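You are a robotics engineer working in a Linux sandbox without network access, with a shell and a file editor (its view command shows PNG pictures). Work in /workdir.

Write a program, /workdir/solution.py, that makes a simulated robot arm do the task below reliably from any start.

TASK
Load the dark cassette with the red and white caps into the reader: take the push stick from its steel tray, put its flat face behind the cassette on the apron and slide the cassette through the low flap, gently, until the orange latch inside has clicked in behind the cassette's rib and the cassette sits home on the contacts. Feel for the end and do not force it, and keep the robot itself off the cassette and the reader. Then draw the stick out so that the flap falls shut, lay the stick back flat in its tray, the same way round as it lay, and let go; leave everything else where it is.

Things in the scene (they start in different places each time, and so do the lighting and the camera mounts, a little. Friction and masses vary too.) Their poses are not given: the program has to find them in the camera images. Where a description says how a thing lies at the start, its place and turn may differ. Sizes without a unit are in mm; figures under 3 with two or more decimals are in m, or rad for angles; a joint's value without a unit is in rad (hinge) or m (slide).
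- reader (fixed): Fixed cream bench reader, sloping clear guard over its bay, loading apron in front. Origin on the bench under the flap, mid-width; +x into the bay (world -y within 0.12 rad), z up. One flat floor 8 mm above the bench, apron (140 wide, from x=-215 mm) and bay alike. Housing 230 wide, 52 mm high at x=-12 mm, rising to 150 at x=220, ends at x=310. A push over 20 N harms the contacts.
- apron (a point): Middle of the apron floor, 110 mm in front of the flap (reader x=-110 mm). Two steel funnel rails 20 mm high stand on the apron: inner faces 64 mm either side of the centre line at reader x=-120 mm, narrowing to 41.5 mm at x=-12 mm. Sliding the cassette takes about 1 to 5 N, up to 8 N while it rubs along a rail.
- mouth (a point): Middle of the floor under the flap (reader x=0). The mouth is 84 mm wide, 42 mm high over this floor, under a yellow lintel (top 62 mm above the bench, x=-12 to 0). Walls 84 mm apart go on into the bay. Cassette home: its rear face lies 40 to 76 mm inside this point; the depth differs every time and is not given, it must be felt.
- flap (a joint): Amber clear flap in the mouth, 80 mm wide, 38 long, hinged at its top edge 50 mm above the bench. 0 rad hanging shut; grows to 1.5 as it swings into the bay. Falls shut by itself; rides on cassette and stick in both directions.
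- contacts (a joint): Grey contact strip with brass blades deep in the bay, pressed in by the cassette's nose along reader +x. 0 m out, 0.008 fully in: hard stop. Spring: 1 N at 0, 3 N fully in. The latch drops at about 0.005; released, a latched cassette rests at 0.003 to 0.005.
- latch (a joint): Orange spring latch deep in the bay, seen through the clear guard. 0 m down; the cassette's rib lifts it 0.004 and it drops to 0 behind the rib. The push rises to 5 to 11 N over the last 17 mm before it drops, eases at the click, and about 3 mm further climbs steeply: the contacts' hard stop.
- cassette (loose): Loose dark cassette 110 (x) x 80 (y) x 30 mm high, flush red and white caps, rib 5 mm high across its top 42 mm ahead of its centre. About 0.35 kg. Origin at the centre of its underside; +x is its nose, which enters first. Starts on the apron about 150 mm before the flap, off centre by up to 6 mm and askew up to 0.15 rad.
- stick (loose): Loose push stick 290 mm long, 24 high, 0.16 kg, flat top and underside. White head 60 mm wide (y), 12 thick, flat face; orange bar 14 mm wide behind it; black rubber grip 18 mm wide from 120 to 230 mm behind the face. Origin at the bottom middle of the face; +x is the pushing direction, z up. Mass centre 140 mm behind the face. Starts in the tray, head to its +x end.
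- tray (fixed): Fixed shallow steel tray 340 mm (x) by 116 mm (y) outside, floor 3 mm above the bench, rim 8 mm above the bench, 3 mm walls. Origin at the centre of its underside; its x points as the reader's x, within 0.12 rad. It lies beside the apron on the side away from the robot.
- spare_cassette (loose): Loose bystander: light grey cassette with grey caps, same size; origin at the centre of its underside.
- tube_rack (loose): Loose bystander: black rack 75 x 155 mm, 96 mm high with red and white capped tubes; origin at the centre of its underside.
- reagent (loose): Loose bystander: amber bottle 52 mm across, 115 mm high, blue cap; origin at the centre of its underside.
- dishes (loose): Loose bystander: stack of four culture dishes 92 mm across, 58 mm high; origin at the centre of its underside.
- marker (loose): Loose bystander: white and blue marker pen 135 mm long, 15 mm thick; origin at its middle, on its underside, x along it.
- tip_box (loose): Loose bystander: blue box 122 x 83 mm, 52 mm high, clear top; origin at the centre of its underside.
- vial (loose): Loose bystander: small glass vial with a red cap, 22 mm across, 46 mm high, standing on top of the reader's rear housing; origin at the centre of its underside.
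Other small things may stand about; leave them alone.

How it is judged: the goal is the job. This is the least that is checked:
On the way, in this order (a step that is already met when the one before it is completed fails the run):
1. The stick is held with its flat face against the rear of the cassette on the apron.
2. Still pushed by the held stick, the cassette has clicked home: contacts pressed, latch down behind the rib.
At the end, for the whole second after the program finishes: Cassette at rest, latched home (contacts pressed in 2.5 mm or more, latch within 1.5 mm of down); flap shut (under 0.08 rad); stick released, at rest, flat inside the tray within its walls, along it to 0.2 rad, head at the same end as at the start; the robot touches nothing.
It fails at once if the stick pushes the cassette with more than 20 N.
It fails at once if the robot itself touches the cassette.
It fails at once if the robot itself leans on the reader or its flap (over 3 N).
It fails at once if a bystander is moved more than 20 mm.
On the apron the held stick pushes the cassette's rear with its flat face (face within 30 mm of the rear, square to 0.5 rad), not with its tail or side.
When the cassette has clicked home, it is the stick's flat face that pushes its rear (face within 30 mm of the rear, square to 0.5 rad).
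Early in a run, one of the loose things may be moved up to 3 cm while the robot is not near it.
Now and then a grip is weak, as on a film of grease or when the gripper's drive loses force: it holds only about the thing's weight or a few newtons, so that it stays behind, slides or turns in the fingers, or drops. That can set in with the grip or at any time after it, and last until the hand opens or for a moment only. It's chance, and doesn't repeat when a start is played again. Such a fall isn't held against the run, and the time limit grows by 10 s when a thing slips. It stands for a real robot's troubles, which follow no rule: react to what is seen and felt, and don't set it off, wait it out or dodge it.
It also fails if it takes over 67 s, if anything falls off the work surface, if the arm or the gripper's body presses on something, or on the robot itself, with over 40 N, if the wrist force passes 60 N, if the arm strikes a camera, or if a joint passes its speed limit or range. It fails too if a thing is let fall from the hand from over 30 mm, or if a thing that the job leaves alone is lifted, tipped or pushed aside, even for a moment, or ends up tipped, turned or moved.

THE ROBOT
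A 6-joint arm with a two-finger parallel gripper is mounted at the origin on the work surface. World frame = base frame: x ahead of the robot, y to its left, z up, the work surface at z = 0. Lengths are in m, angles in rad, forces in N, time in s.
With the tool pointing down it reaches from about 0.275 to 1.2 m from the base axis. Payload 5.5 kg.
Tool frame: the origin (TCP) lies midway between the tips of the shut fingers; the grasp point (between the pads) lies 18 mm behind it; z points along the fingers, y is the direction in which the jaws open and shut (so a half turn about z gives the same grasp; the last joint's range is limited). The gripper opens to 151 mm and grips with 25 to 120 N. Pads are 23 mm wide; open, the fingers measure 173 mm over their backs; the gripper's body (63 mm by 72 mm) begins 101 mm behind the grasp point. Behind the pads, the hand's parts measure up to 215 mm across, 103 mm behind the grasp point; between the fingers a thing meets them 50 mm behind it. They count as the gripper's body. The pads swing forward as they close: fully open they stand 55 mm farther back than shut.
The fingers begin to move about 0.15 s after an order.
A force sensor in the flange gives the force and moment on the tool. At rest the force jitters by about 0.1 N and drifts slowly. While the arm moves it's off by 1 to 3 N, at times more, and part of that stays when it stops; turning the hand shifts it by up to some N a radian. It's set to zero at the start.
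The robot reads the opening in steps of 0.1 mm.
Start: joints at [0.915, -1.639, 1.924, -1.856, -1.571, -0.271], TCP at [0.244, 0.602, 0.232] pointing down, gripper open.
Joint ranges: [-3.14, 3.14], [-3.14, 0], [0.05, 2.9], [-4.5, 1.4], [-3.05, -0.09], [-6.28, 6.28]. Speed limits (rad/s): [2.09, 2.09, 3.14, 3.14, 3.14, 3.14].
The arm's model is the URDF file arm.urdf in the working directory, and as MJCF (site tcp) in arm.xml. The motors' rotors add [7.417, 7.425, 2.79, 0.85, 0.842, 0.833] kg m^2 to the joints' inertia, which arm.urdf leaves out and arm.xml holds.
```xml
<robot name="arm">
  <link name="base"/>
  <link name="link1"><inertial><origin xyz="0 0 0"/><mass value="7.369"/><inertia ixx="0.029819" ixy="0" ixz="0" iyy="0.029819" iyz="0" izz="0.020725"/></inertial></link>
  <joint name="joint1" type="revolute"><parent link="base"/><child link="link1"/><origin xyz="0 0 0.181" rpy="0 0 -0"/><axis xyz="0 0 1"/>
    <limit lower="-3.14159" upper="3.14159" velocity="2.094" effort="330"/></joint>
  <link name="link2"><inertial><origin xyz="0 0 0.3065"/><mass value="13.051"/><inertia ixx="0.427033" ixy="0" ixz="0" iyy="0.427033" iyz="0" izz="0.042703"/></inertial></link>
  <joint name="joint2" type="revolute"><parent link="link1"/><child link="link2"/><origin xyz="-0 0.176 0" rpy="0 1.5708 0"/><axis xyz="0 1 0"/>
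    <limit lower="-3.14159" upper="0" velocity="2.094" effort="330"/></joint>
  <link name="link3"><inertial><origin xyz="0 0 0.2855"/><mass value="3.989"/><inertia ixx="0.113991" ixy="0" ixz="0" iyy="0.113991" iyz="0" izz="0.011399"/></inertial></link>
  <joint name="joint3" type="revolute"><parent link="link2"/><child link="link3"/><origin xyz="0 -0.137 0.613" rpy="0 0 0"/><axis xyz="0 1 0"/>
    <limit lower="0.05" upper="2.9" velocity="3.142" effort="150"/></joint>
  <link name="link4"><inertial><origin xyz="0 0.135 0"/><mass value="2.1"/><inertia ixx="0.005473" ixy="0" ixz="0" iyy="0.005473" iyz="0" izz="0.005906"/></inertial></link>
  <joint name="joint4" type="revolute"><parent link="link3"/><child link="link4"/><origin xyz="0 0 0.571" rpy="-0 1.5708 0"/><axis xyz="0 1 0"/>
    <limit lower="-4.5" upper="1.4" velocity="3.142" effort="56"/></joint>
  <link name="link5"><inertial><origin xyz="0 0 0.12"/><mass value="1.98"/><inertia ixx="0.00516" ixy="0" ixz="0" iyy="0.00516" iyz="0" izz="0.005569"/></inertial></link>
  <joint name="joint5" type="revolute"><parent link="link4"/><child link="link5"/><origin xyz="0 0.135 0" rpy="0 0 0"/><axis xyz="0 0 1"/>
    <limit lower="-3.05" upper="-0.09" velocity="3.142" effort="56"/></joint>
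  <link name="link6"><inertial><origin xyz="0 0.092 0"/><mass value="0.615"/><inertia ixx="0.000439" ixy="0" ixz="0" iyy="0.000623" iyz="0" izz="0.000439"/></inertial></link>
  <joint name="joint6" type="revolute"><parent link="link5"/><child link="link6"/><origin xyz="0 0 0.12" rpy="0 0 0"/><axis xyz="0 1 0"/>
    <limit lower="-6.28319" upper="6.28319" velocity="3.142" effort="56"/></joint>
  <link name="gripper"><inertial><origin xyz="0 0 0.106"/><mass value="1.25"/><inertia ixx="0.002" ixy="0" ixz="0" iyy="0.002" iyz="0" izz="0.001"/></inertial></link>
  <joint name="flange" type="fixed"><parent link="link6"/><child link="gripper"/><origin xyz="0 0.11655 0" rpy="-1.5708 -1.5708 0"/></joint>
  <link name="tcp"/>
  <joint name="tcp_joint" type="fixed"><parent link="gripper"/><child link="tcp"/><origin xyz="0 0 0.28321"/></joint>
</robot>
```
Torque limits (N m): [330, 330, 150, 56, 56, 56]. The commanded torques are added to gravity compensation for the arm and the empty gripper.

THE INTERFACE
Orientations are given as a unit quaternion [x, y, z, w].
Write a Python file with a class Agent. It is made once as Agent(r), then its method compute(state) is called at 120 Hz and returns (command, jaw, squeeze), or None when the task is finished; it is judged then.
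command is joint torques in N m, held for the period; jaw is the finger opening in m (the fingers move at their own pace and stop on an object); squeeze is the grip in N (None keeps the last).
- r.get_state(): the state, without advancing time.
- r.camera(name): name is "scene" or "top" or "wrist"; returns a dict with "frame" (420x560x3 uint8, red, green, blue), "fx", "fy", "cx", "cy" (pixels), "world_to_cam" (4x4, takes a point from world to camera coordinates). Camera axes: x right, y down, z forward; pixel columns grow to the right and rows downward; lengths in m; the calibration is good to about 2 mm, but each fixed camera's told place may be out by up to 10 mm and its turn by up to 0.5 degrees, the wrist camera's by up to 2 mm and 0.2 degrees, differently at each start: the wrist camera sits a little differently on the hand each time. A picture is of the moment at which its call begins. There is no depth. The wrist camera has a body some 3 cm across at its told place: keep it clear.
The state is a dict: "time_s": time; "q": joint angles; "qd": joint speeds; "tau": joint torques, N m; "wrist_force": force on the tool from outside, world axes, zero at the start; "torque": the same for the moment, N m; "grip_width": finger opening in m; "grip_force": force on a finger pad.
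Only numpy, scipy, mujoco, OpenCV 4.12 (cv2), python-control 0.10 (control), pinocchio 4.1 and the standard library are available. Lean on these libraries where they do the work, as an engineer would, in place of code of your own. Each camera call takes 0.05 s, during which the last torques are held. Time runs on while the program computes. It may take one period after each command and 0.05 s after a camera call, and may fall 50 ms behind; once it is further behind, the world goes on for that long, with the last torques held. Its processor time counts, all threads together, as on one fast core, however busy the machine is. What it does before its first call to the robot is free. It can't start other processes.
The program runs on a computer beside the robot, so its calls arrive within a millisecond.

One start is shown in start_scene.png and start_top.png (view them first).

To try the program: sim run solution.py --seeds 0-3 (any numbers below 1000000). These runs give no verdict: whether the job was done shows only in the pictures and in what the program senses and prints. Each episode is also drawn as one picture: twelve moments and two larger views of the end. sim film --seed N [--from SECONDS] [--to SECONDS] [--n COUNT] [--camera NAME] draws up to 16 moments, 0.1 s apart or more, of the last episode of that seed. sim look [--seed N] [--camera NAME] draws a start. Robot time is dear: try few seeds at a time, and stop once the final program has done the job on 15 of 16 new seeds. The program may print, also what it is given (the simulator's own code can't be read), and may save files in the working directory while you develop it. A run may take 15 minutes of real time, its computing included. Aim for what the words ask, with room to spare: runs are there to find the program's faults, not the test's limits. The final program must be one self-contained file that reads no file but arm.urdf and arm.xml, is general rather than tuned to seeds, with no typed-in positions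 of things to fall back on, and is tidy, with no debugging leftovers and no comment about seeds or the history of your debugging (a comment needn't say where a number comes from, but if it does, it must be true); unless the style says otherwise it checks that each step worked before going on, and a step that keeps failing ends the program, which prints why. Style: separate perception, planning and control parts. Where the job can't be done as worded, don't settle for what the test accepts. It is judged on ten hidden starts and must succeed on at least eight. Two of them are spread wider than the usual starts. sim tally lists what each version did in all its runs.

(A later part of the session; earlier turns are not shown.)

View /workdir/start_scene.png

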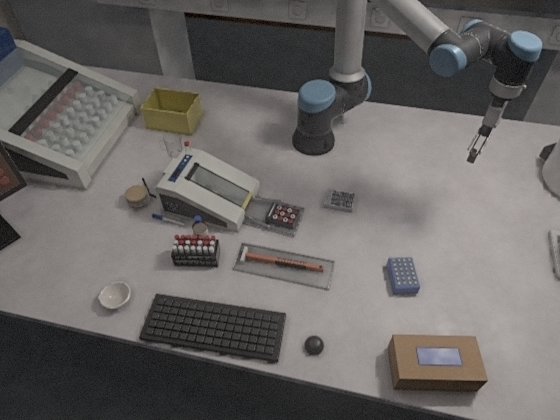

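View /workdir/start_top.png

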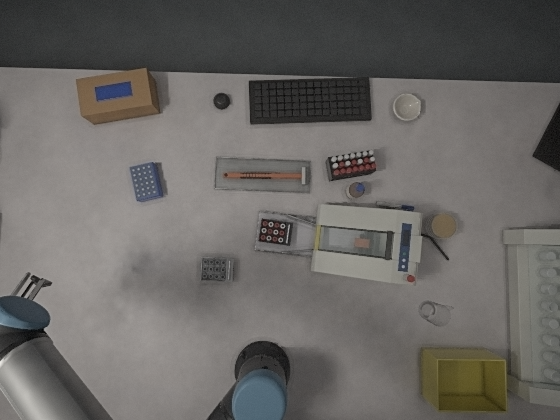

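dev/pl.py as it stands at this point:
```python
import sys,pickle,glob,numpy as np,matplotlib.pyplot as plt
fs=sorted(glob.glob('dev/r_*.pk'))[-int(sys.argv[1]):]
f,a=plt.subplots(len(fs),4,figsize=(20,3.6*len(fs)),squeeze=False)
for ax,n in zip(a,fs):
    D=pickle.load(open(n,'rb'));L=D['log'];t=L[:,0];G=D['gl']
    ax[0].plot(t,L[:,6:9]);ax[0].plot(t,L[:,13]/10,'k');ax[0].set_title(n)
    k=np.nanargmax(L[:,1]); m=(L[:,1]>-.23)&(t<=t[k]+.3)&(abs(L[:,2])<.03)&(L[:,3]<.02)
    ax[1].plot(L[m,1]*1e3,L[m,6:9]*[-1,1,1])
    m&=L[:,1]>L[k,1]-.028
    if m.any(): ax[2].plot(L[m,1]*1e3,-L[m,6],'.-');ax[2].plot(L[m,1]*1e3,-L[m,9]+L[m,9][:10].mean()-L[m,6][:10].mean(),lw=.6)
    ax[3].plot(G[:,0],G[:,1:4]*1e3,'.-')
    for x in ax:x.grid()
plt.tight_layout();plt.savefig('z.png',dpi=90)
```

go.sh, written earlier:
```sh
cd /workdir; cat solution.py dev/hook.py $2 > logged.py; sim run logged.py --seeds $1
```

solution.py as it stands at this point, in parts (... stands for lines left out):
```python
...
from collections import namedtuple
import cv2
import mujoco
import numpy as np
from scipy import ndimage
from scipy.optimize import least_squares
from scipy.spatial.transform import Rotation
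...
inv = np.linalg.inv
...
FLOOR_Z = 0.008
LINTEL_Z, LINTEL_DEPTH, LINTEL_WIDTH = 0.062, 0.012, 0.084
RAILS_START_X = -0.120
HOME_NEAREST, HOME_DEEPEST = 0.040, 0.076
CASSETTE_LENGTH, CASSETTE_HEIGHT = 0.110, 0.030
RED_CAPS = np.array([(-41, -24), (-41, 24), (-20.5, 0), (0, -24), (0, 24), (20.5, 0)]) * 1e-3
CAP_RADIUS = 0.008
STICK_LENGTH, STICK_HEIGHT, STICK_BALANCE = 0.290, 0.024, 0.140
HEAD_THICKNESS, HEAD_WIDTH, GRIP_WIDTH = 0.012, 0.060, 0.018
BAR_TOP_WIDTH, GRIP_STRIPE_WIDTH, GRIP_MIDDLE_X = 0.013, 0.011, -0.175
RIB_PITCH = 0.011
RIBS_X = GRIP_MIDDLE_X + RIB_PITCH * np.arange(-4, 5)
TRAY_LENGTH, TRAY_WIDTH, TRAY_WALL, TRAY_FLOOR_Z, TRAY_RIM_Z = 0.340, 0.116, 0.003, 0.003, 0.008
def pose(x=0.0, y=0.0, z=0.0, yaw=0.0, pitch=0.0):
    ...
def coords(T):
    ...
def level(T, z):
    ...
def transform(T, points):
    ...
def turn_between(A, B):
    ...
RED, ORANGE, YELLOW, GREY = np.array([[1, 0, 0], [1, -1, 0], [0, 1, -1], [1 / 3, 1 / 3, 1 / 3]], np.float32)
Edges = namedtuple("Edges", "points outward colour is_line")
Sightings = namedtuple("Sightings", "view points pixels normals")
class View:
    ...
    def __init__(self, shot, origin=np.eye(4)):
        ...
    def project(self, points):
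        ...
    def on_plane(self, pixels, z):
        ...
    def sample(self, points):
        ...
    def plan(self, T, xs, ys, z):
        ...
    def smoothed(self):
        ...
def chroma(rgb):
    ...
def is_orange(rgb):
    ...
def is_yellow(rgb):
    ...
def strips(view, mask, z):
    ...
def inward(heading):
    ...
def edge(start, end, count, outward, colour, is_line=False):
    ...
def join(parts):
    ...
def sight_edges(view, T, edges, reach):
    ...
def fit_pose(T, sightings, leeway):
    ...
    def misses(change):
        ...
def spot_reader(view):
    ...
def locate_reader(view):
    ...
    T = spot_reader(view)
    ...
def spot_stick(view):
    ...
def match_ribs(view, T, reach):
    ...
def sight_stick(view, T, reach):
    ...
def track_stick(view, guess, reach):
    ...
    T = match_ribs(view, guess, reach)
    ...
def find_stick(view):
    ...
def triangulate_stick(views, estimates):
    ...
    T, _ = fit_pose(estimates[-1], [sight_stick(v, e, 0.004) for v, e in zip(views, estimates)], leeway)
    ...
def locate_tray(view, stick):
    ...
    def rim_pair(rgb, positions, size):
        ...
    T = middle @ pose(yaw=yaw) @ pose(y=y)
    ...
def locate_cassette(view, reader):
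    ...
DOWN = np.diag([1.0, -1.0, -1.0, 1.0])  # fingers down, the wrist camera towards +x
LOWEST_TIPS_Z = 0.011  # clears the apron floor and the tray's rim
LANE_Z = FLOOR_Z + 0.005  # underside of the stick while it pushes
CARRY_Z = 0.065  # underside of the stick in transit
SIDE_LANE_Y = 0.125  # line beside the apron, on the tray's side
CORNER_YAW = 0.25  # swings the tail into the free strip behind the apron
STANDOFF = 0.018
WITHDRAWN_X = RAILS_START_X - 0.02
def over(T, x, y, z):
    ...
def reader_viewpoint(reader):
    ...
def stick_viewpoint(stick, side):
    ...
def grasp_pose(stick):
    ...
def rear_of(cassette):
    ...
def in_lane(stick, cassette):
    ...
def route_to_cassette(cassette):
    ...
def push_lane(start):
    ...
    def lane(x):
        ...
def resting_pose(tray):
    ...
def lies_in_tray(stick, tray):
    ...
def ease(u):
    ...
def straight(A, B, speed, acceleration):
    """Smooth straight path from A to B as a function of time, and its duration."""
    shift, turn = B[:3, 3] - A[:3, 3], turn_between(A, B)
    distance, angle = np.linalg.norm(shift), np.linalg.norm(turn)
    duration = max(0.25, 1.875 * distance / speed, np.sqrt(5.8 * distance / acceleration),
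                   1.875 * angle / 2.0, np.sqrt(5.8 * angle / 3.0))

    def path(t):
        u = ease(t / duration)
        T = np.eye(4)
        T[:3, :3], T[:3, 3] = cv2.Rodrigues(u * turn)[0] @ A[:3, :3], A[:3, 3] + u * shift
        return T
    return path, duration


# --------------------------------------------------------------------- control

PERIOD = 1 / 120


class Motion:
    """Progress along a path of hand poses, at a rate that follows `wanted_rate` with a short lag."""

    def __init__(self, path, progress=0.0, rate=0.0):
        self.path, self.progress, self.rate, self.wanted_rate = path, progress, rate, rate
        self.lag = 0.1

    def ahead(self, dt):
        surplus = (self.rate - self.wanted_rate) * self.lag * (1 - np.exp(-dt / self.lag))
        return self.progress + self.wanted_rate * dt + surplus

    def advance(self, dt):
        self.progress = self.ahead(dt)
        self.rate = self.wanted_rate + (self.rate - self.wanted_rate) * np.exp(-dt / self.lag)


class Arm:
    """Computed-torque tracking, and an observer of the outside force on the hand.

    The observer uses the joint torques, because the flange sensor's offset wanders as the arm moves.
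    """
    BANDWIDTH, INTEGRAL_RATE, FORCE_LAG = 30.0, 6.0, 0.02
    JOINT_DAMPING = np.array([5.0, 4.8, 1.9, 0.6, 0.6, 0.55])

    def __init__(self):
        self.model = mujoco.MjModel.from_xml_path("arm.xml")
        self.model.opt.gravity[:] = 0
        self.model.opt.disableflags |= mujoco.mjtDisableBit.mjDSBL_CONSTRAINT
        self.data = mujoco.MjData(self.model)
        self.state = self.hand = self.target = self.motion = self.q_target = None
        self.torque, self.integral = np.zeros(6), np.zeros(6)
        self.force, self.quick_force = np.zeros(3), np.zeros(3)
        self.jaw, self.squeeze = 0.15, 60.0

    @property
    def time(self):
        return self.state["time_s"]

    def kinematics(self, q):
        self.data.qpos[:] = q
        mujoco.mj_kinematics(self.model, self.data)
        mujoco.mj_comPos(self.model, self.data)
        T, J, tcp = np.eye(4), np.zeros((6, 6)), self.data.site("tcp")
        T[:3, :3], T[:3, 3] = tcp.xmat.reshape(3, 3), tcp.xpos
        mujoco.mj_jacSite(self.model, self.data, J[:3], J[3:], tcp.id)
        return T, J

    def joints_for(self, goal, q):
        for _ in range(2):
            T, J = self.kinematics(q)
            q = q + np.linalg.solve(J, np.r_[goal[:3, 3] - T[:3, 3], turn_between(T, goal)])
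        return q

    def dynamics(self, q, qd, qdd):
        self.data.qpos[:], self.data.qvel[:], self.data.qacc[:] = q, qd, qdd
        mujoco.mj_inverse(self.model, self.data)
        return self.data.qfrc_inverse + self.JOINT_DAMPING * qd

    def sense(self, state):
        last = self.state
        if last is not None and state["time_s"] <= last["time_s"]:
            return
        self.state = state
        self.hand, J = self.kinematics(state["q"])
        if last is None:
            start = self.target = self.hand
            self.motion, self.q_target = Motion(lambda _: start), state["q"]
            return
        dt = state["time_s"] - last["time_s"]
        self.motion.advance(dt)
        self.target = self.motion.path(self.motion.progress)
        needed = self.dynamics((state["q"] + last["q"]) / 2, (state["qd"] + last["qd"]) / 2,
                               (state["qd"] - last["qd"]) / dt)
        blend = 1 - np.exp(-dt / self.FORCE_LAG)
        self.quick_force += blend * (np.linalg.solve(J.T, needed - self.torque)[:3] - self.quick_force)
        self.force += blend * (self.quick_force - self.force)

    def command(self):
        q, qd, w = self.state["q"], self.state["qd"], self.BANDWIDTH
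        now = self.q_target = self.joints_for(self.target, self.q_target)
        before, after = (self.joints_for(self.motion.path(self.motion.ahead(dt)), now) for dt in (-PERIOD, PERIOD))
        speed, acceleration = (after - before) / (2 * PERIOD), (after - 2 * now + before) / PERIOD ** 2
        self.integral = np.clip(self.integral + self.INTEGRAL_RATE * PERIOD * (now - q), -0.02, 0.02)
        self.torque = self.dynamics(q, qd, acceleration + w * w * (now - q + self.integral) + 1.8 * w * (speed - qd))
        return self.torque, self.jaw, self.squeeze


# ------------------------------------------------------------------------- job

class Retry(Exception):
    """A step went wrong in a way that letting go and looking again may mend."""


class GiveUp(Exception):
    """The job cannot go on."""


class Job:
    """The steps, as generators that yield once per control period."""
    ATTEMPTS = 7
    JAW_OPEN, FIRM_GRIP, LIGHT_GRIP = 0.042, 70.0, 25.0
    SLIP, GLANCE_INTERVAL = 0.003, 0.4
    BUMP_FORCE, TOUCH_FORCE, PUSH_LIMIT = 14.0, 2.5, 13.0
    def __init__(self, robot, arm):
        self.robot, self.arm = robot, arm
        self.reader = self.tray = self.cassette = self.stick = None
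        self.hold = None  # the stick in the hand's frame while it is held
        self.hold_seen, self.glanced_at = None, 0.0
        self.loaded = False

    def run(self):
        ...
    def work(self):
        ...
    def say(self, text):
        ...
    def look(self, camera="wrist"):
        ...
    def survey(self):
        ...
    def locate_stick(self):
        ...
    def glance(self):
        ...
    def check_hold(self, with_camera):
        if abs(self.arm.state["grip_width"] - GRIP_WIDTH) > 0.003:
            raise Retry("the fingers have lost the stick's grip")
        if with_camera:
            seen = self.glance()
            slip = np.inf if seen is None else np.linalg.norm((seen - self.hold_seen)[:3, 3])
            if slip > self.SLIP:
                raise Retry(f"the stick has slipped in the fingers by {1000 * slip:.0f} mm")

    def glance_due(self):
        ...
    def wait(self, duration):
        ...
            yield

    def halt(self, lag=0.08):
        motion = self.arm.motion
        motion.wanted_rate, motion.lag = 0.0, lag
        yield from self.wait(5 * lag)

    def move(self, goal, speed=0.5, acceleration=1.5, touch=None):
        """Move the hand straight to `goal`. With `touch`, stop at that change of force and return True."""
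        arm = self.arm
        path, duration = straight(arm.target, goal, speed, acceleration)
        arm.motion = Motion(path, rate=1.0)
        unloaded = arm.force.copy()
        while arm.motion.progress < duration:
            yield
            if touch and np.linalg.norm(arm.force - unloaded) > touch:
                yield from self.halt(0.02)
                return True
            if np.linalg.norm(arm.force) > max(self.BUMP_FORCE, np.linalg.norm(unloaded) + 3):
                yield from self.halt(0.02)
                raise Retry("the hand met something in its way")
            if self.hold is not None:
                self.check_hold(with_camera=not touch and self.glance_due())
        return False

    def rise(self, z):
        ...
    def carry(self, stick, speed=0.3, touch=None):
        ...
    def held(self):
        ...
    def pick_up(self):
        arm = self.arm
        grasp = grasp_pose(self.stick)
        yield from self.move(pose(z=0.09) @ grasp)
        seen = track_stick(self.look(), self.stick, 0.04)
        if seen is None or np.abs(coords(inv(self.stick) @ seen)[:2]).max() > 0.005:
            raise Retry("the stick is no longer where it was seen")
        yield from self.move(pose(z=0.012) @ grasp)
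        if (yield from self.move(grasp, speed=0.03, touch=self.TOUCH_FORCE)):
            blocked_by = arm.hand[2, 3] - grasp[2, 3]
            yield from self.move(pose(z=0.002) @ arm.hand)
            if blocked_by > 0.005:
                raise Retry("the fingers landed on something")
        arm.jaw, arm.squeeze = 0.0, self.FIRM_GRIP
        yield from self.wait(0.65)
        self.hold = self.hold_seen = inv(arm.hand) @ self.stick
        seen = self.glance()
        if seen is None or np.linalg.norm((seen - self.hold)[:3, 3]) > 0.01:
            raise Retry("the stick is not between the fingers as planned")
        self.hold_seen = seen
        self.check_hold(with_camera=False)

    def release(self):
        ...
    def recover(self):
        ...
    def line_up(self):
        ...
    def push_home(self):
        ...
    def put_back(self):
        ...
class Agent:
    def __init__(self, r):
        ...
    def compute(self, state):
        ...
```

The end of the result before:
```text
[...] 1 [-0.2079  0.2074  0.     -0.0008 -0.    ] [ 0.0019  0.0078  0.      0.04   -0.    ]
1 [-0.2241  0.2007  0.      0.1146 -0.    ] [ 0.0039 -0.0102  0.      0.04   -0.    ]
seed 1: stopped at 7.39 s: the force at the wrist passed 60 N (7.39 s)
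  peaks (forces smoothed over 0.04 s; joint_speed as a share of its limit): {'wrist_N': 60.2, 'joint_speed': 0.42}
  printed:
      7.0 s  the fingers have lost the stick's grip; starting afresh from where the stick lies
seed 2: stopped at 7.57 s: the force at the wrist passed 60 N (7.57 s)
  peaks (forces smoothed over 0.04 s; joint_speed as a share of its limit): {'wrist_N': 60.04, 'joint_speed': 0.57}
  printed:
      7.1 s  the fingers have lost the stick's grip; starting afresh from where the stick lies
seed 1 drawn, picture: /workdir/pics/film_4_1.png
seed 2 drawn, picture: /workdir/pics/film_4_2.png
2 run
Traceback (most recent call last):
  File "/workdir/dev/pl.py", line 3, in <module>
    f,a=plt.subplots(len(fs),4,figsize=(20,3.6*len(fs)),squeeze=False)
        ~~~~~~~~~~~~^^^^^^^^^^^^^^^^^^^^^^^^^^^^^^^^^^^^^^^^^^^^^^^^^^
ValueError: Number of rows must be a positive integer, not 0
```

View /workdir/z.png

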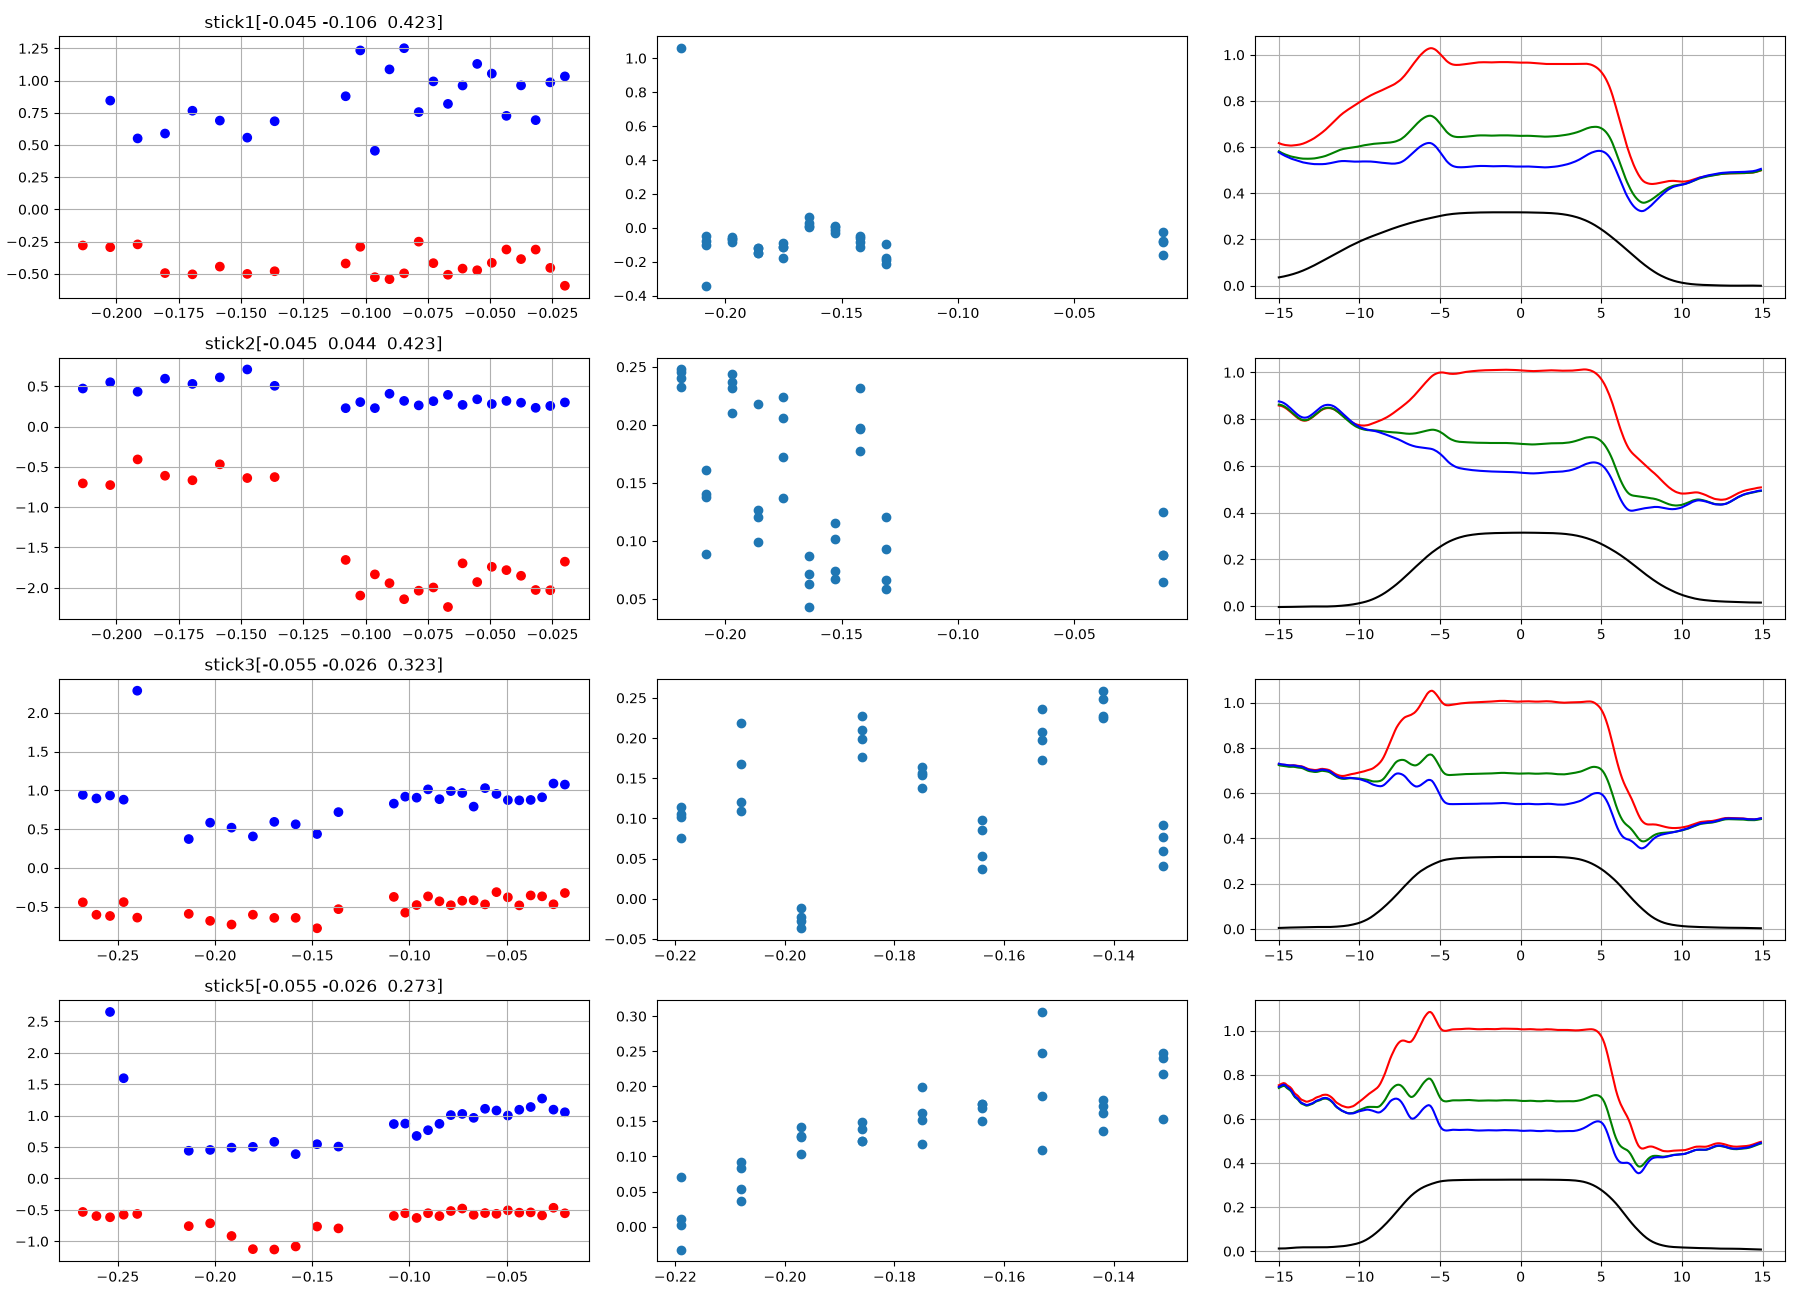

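```bash
cd /workdir; sim film --seed 1 --from 5.8 --to 7.4 --n 12 --camera wrist
```

View /workdir/pics/film_4_1.png

```text
picture: /workdir/pics/part_0_1.png
```

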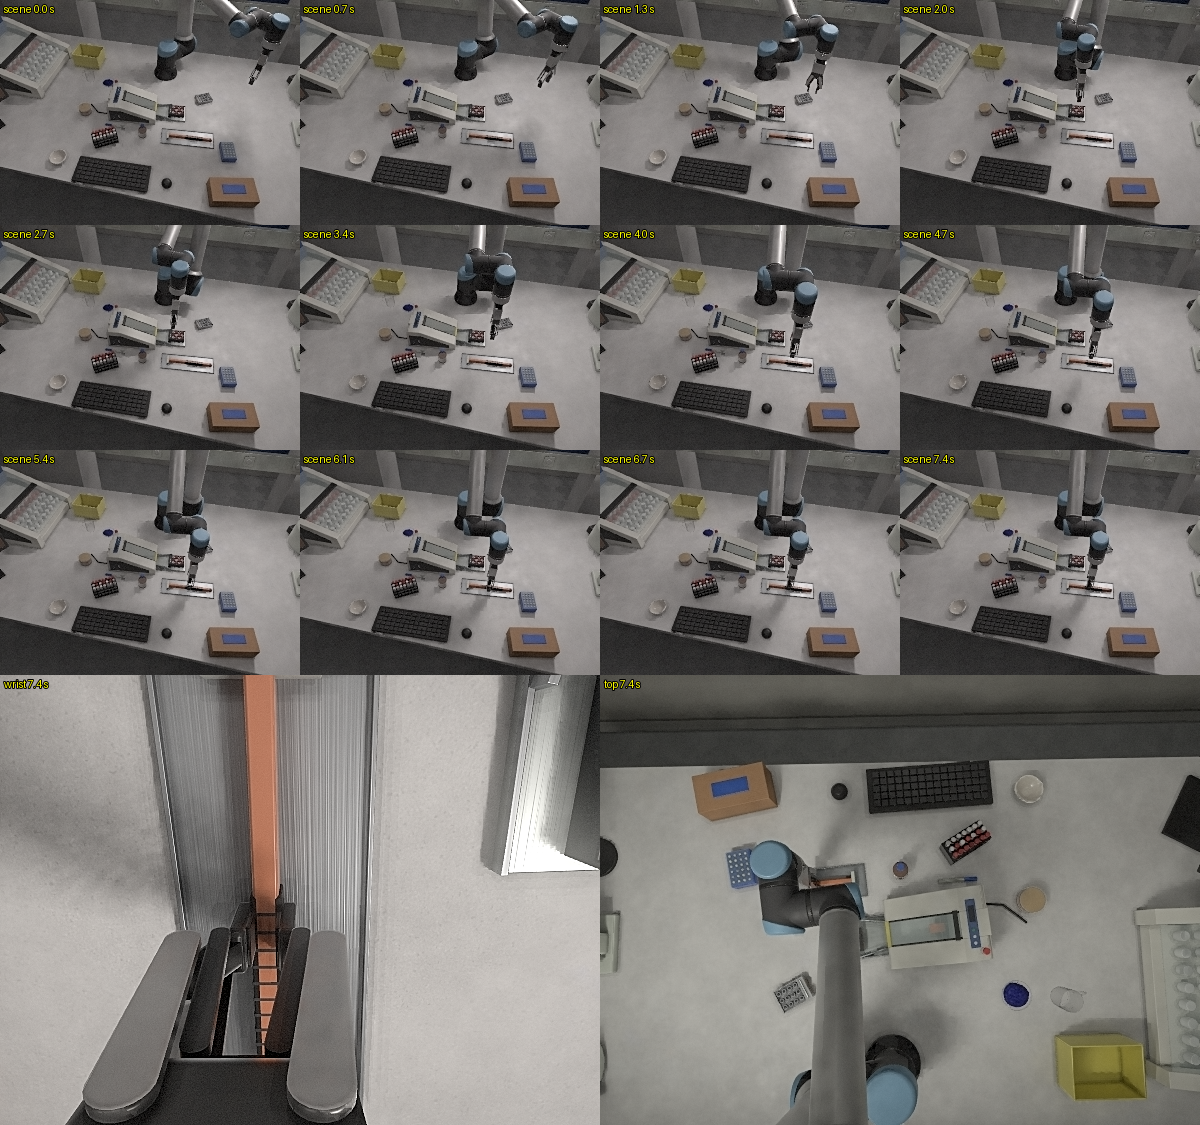

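```bash
cd /workdir; python3 - <<'E'
s=open('solution.py').read()
def rep(a,b):
    global s
    assert s.count(a)==1,a
    s=s.replace(a,b)
rep('''        arm.jaw, arm.squeeze = 0.0, self.FIRM_GRIP
        yield from self.wait(0.65)
''','''        arm.jaw, arm.squeeze = 0.0, self.FIRM_GRIP
        yield from self.give_way(1.0)
''')
rep('''    def move(self, goal''','''    def give_way(self, duration):
        """Stay in place but rise under upward force: closing pads swing forward and press the stick down."""
        arm, start, end = self.arm, self.arm.target, self.arm.time + duration
        arm.motion = Motion(lambda z: pose(z=z) @ start)
        arm.motion.lag = 0.02
        while arm.time < end:
            arm.motion.wanted_rate = np.clip(0.001 * (arm.quick_force[2] - 1), 0, 0.03)
            yield
        yield from self.halt(0.01)

    def move(self, goal''')
rep("0.042, 70.0, 25.0","0.042, 50.0, 25.0")
open('solution.py','w').write(s)
E
cat > dev/x1.py <<'E'
class Agent(Agent):
    def compute(s,st):
        a=s.arm
        if a.jaw==0 and len(s.log)%6==0 and a.time<8: print('%.2f'%a.time,round(st['grip_width'],4),round(st['grip_force'],1),a.force.round(1),st['wrist_force'].round(1),a.hand[2,3].round(4),a.target[2,3].round(4))
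        if a.state is not None and not hasattr(s,'k') and a.jaw==0: s.k=1
        if hasattr(s,'k') and a.jaw>0 and not s.job.loaded: s.steps=iter([])
        return super().compute(st)
E
sh dev/go.sh 1 dev/x1.py
```

```text
seed 1: ran (9.28 s)
  peaks (forces smoothed over 0.04 s; joint_speed as a share of its limit): {'wrist_N': 11.0, 'joint_speed': 0.42}
  printed:
    6.34 0.042 0.0 [ 0.2  0.2 -0. ] [-9.2  7.6 -0.3] 0.011 0.011
    6.39 0.042 0.0 [-0.   0.1  0.2] [-9.4  7.7  0.2] 0.011 0.011
    6.44 0.042 0.0 [-0.1 -0.1  0.3] [-9.2  7.7  0.2] 0.011 0.011
    6.49 0.0357 0.0 [-0.1  0.   0.3] [-9.2  7.7 -0. ] 0.011 0.011
    6.54 0.0277 0.0 [ 0.1  0.3 -0.2] [-9.  8.  0.] 0.011 0.011
    6.59 0.0197 1.0 [-0.2 -0.4  0.2] [-15.2   7.7   0.8] 0.011 0.011
    6.64 0.0143 51.2 [-3.2 -0.3 12.9] [-4.9  8.7  0.2] 0.0116 0.0111
    6.69 0.0143 51.1 [-0.5 -0.   2.3] [-8.9  7.7  2.3] 0.0116 0.0115
    6.74 0.0143 51.2 [-0.3 -0.2  2.6] [-8.2  8.2  1.9] 0.0116 0.0116
    6.79 0.0143 51.2 [ 0.4 -0.2  1.7] [-8.1  8.1  1.4] 0.0116 0.0116
    6.84 0.0143 51.1 [ 0.7 -0.   1.1] [-8.2  8.2  1.2] 0.0117 0.0117
    6.89 0.0143 51.1 [ 1.  -0.1  0.9] [-8.   8.   1.1] 0.0116 0.0117
    6.94 0.0143 51.1 [1.  0.2 0.6] [-7.9  8.5  0.8] 0.0116 0.0117
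    6.99 0.0143 51.0 [ 0.7 -0.1  0.6] [-8.   8.1  0.6] 0.0116 0.0117
    7.04 0.0143 51.1 [0.5 0.  0.6] [-7.7  7.7  0.7] 0.0116 0.0117
    7.09 0.0143 51.0 [0.2 0.  0.9] [-7.9  7.9  0.7] 0.0116 0.0117
    7.14 0.0143 51.0 [0.7 0.  0. ] [-7.9  8.   0.6] 0.0117 0.0117
    7.19 0.0143 51.0 [ 0.5 -0.2  0. ] [-8.3  7.7  0.6] 0.0116 0.0117
    7.24 0.0143 51.0 [ 0.5 -0.1  0. ] [-8.4  7.9  0.2] 0.0116 0.0117
    7.29 0.0143 51.0 [ 0.6  0.1 -0.2] [-8.4  7.7 -0.4] 0.0117 0.0117
    7.34 0.0143 50.9 [ 0.2  0.4 -0.2] [-8.7  7.8 -0. ] 0.0116 0.0117
      7.3 s  the fingers have lost the stick's grip; starting afresh from where the stick lies
    7.44 0.0143 51.0 [ 0.3 -0.1 -0.4] [-8.6  7.7  0.4] 0.0117 0.0117
    7.49 0.0143 50.9 [ 0.   0.1 -0.5] [-8.8  8.2 -0.1] 0.0117 0.0117
    7.54 0.0143 51.0 [ 0.   0.1 -0.4] [-8.9  8.1  0.2] 0.0117 0.0117
    7.59 0.0143 50.9 [-0.1  0.1 -0.5] [-8.8  8.2 -0.2] 0.0117 0.0117
    7.64 0.0143 50.9 [-0.6  0.1 -0.5] [-8.8  7.9 -0. ] 0.0117 0.0117
    7.69 0.0143 50.8 [ 0.1 -0.1 -0.9] [-8.4  7.7 -1. ] 0.0117 0.0117
    7.74 0.0143 50.8 [ 0.  -0.1 -1.1] [-8.5  7.5 -0.8] 0.0117 0.0117
    7.79 0.0143 51.1 [-0.4  0.  -1.1] [-9.7  7.9  1.9] 0.0117 0.0117
    7.84 0.0143 51.8 [-1.2 -0.5  2.4] [-11.3   7.5   7.2] 0.0116 0.0115
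    7.89 0.0143 51.8 [-3.3 -0.7  8. ] [-10.9   7.3   7.1] 0.0116 0.0113
    7.94 0.0143 52.3 [-2.9 -0.5  8.2] [-11.8   6.9  10.2] 0.0116 0.0113
    dev/r_2219908.pk cassette None stick in tray [-0.0126 -0.0008  0.0006 -0.0212 -0.0024]
seed 1 drawn, picture: /workdir/pics/film_5_1.png
1 run
```

```bash
cd /workdir; python3 - <<'E'
s=open('solution.py').read()
def rep(a,b):
    global s
    assert s.count(a)==1,a
    s=s.replace(a,b)
rep("BANDWIDTH, INTEGRAL_RATE, FORCE_LAG = 30.0, 6.0, 0.02","BANDWIDTH, FORCE_LAG = 30.0, 0.02")
rep("self.torque, self.integral = np.zeros(6), np.zeros(6)","self.torque = np.zeros(6)")
rep("        self.integral = np.clip(self.integral + self.INTEGRAL_RATE * PERIOD * (now - q), -0.02, 0.02)\n","")
rep("(now - q + self.integral)","(now - q)")
rep("give_way(1.0)","give_way(0.55)")
rep('''abs(self.arm.state["grip_width"] - GRIP_WIDTH) > 0.003''','''abs(self.arm.state["grip_width"] - self.hold_width) > 0.003''')
rep('''self.hold_seen, self.glanced_at = None, 0.0''','''self.hold_seen, self.hold_width, self.glanced_at = None, 0.0, 0.0''')
rep('''        self.hold_seen = seen
        self.check_hold(with_camera=False)
''','''        self.hold_seen, self.hold_width = seen, arm.state["grip_width"]
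        if not 0.5 * GRIP_WIDTH < self.hold_width < 1.2 * GRIP_WIDTH:
            raise Retry("the fingers have not closed on the stick's grip")
''')
open('solution.py','w').write(s)
E
sh dev/go.sh 1-2; python3 dev/pl.py 2
```

View /workdir/z.png

```text
seed 1: ran (41.3 s)
  peaks (forces smoothed over 0.04 s; joint_speed as a share of its limit): {'wrist_N': 40.0, 'joint_speed': 0.42}
  printed:
     22.3 s  the stick has slipped in the fingers by 10 mm; starting afresh from where the stick lies
     31.1 s  home 0.05519624456987113 12.223705858448488
     40.0 s  done: cassette latched, stick back in its tray
    dev/r_2220882.pk cassette [-0.149 -0.006  0.008 -0.     0.   ] stick in tray [ 0.0001  0.0016  0.0008  0.0007 -0.0025]
seed 2: ran (42.46 s)
  peaks (forces smoothed over 0.04 s; joint_speed as a share of its limit): {'wrist_N': 39.34, 'joint_speed': 0.57}
  printed:
     22.5 s  the stick has slipped in the fingers by 9 mm; starting afresh from where the stick lies
     32.2 s  home 0.06474524078623611 12.320330003560533
     41.2 s  done: cassette latched, stick back in its tray
    dev/r_2221067.pk cassette [-0.155  0.003  0.008 -0.08   0.   ] stick in tray [-0.     -0.0007  0.0007  0.0006 -0.0077]
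seed 1 drawn, picture: /workdir/pics/film_7_1.png
seed 2 drawn, picture: /workdir/pics/film_7_2.png
2 run
```

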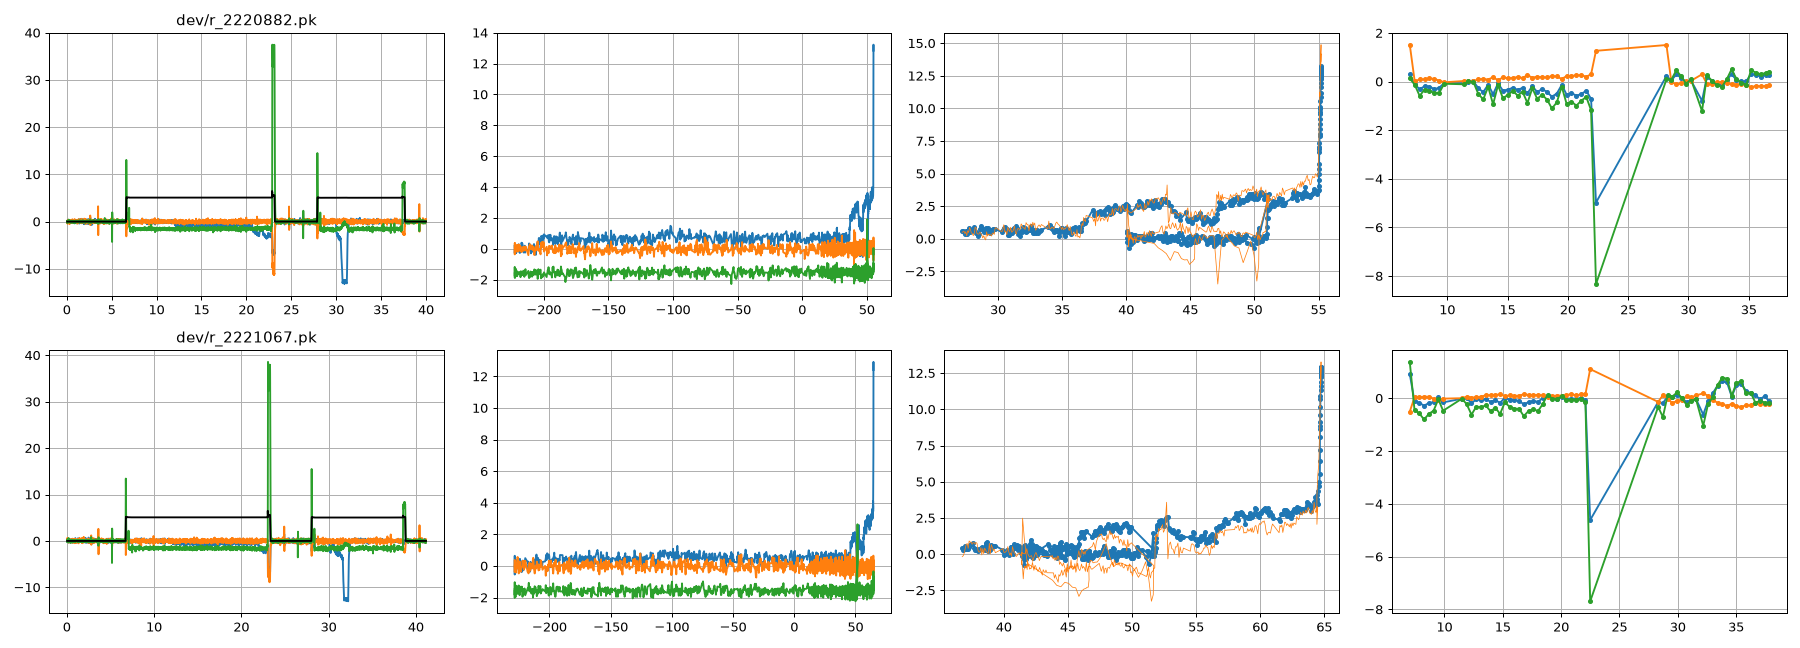

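```bash
cd /workdir; cat > dev/t3.py <<'E'
import sys,pickle,time;sys.path.insert(0,'.')
from solution import *
D=pickle.load(open('dev/r_2220882.pk','rb'))
ts=[10,21.9,22.35,24.5,31.15,32.3,33.2,33.6,39.9]
im=[]
for t in ts:
    c=min(D['ims'],key=lambda c:abs(c['t']-t)); a=np.ascontiguousarray(c['frame'][:,:,::-1]); cv2.putText(a,'%.2f'%c['t'],(5,20),0,.6,(0,255,255),2); im.append(a)
cv2.imwrite('m.png',np.vstack([np.hstack(im[i:i+3]) for i in range(0,9,3)]))
G=D['gl'];np.set_printoptions(precision=4,suppress=True);print(G[(G[:,0]>21)&(G[:,0]<29)])
E
python3 dev/t3.py
```

View /workdir/m.png

```text
[[21.1167 -0.0005  0.0003 -0.0008  0.0013  0.    ]
 [21.525  -0.0004  0.0002 -0.0006  0.0009  0.    ]
 [21.925  -0.0007  0.0003 -0.0012  0.0014  0.    ]
 [22.3333 -0.005   0.0013 -0.0083  0.0027  0.    ]
 [28.175   0.0002  0.0015  0.0001  0.0018 -0.    ]
 [28.5833  0.0001 -0.      0.0001 -0.0004 -0.    ]
 [28.9917  0.0003 -0.0001  0.0005 -0.0006 -0.    ]]
```

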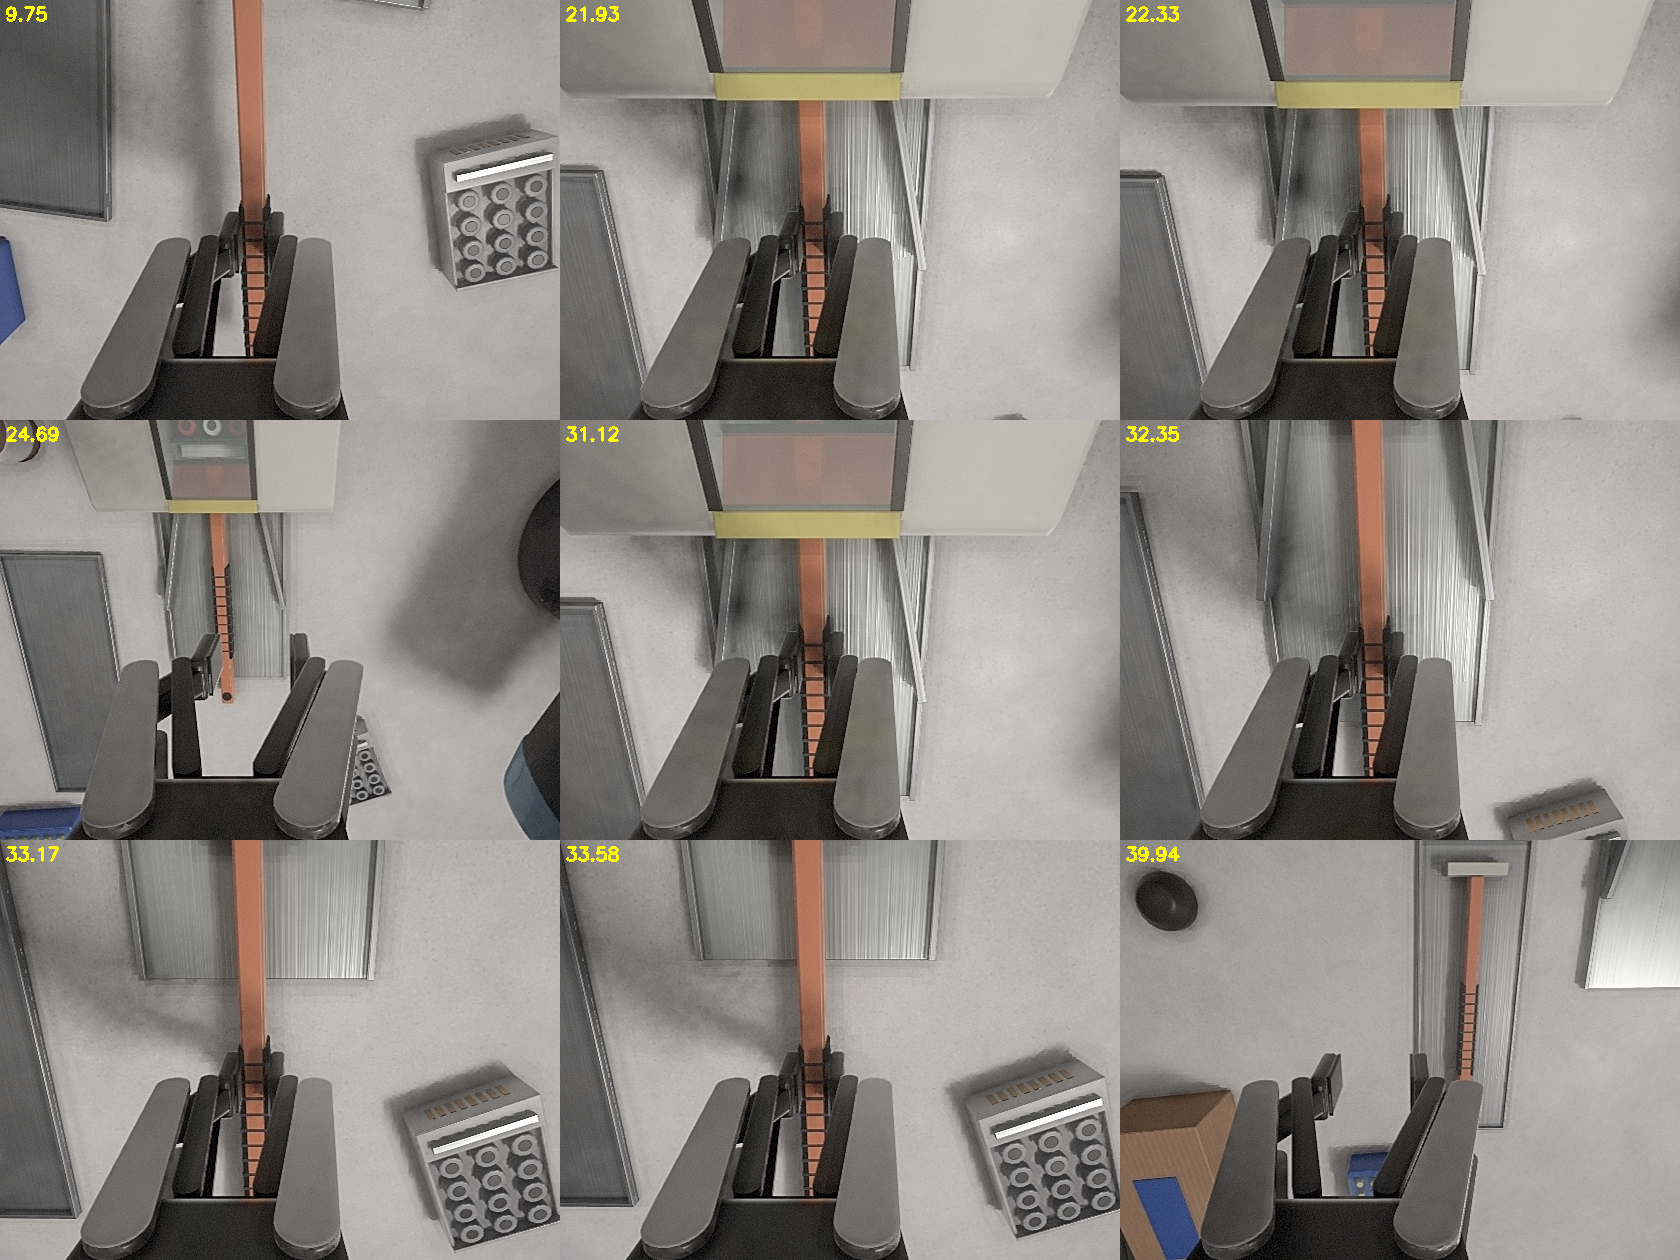

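```bash
cd /workdir; cat > dev/t4.py <<'E'
import sys,pickle,time;sys.path.insert(0,'.')
from solution import *
import matplotlib.pyplot as plt
np.set_printoptions(precision=4,suppress=True)
f,a=plt.subplots(2,2,figsize=(18,9))
H=inv(pose(-.14,0,.0085)@DOWN)
for k,(n,ts) in enumerate([('dev/r_2220882.pk',[7,15,21.9,22.35]),('dev/r_2221067.pk',[7,15,22.1,22.5])]):
  D=pickle.load(open(n,'rb'));L=D['log']
  for t in ts:
    c=min(D['ims'],key=lambda c:abs(c['t']-t)); v=View(c,c['hand']); xs=np.arange(-.235,-.11,.0002)
    a[k,0].plot(xs*1e3,v.plan(H,xs,np.array([0,.002,.004]),.024)[...,0].mean(0),label=str(c['t']))
    T=match_ribs(v,H,.04);print(c['t'],v.eye,coords(inv(H)@T),coords(inv(H)@track_stick(v,H,.04)))
  a[k,0].legend(); m=(L[:,0]>20.5)&(L[:,0]<23.5); a[k,1].plot(L[m,0],L[m,6:9].clip(-8,8));a[k,1].plot(L[m,0],L[m,12]*1e2,L[m,0],L[m,13]/10)
plt.tight_layout();plt.savefig('z.png',dpi=90)
E
python3 dev/t4.py
```

View /workdir/z.png

```text
6.8917 [ 0.0953  0.0177 -0.223 ] [-0.0005  0.     -0.      0.     -0.    ] [ 0.0003  0.0014  0.0004  0.0013 -0.    ]
15.025 [ 0.0953  0.0177 -0.223 ] [-0.0005  0.      0.      0.     -0.    ] [ 0.      0.0015  0.      0.0018 -0.    ]
21.925 [ 0.0953  0.0177 -0.223 ] [-0.0018  0.0002 -0.0021  0.     -0.    ] [-0.0004  0.0017 -0.0007  0.0023 -0.    ]
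22.3333 [ 0.0953  0.0177 -0.223 ] [-0.0018  0.0002 -0.0021  0.     -0.    ] [-0.0047  0.0027 -0.0079  0.004  -0.    ]
7.025 [ 0.0953  0.0177 -0.223 ] [ 0.001  0.    -0.     0.    -0.   ] [ 0.0009 -0.0006  0.0009 -0.0003 -0.    ]
15.175 [ 0.0953  0.0177 -0.223 ] [ 0.  0.  0.  0. -0.] [ 0.0009 -0.0005  0.0007  0.0005 -0.    ]
22.0833 [ 0.0953  0.0177 -0.223 ] [ 0.0038 -0.0005  0.006   0.     -0.    ] [ 0.0008 -0.0005  0.0007  0.0008 -0.    ]
22.4917 [ 0.0953  0.0177 -0.223 ] [-0.0005  0.     -0.      0.     -0.    ] [-0.0037  0.0005 -0.0068  0.0022 -0.    ]
```

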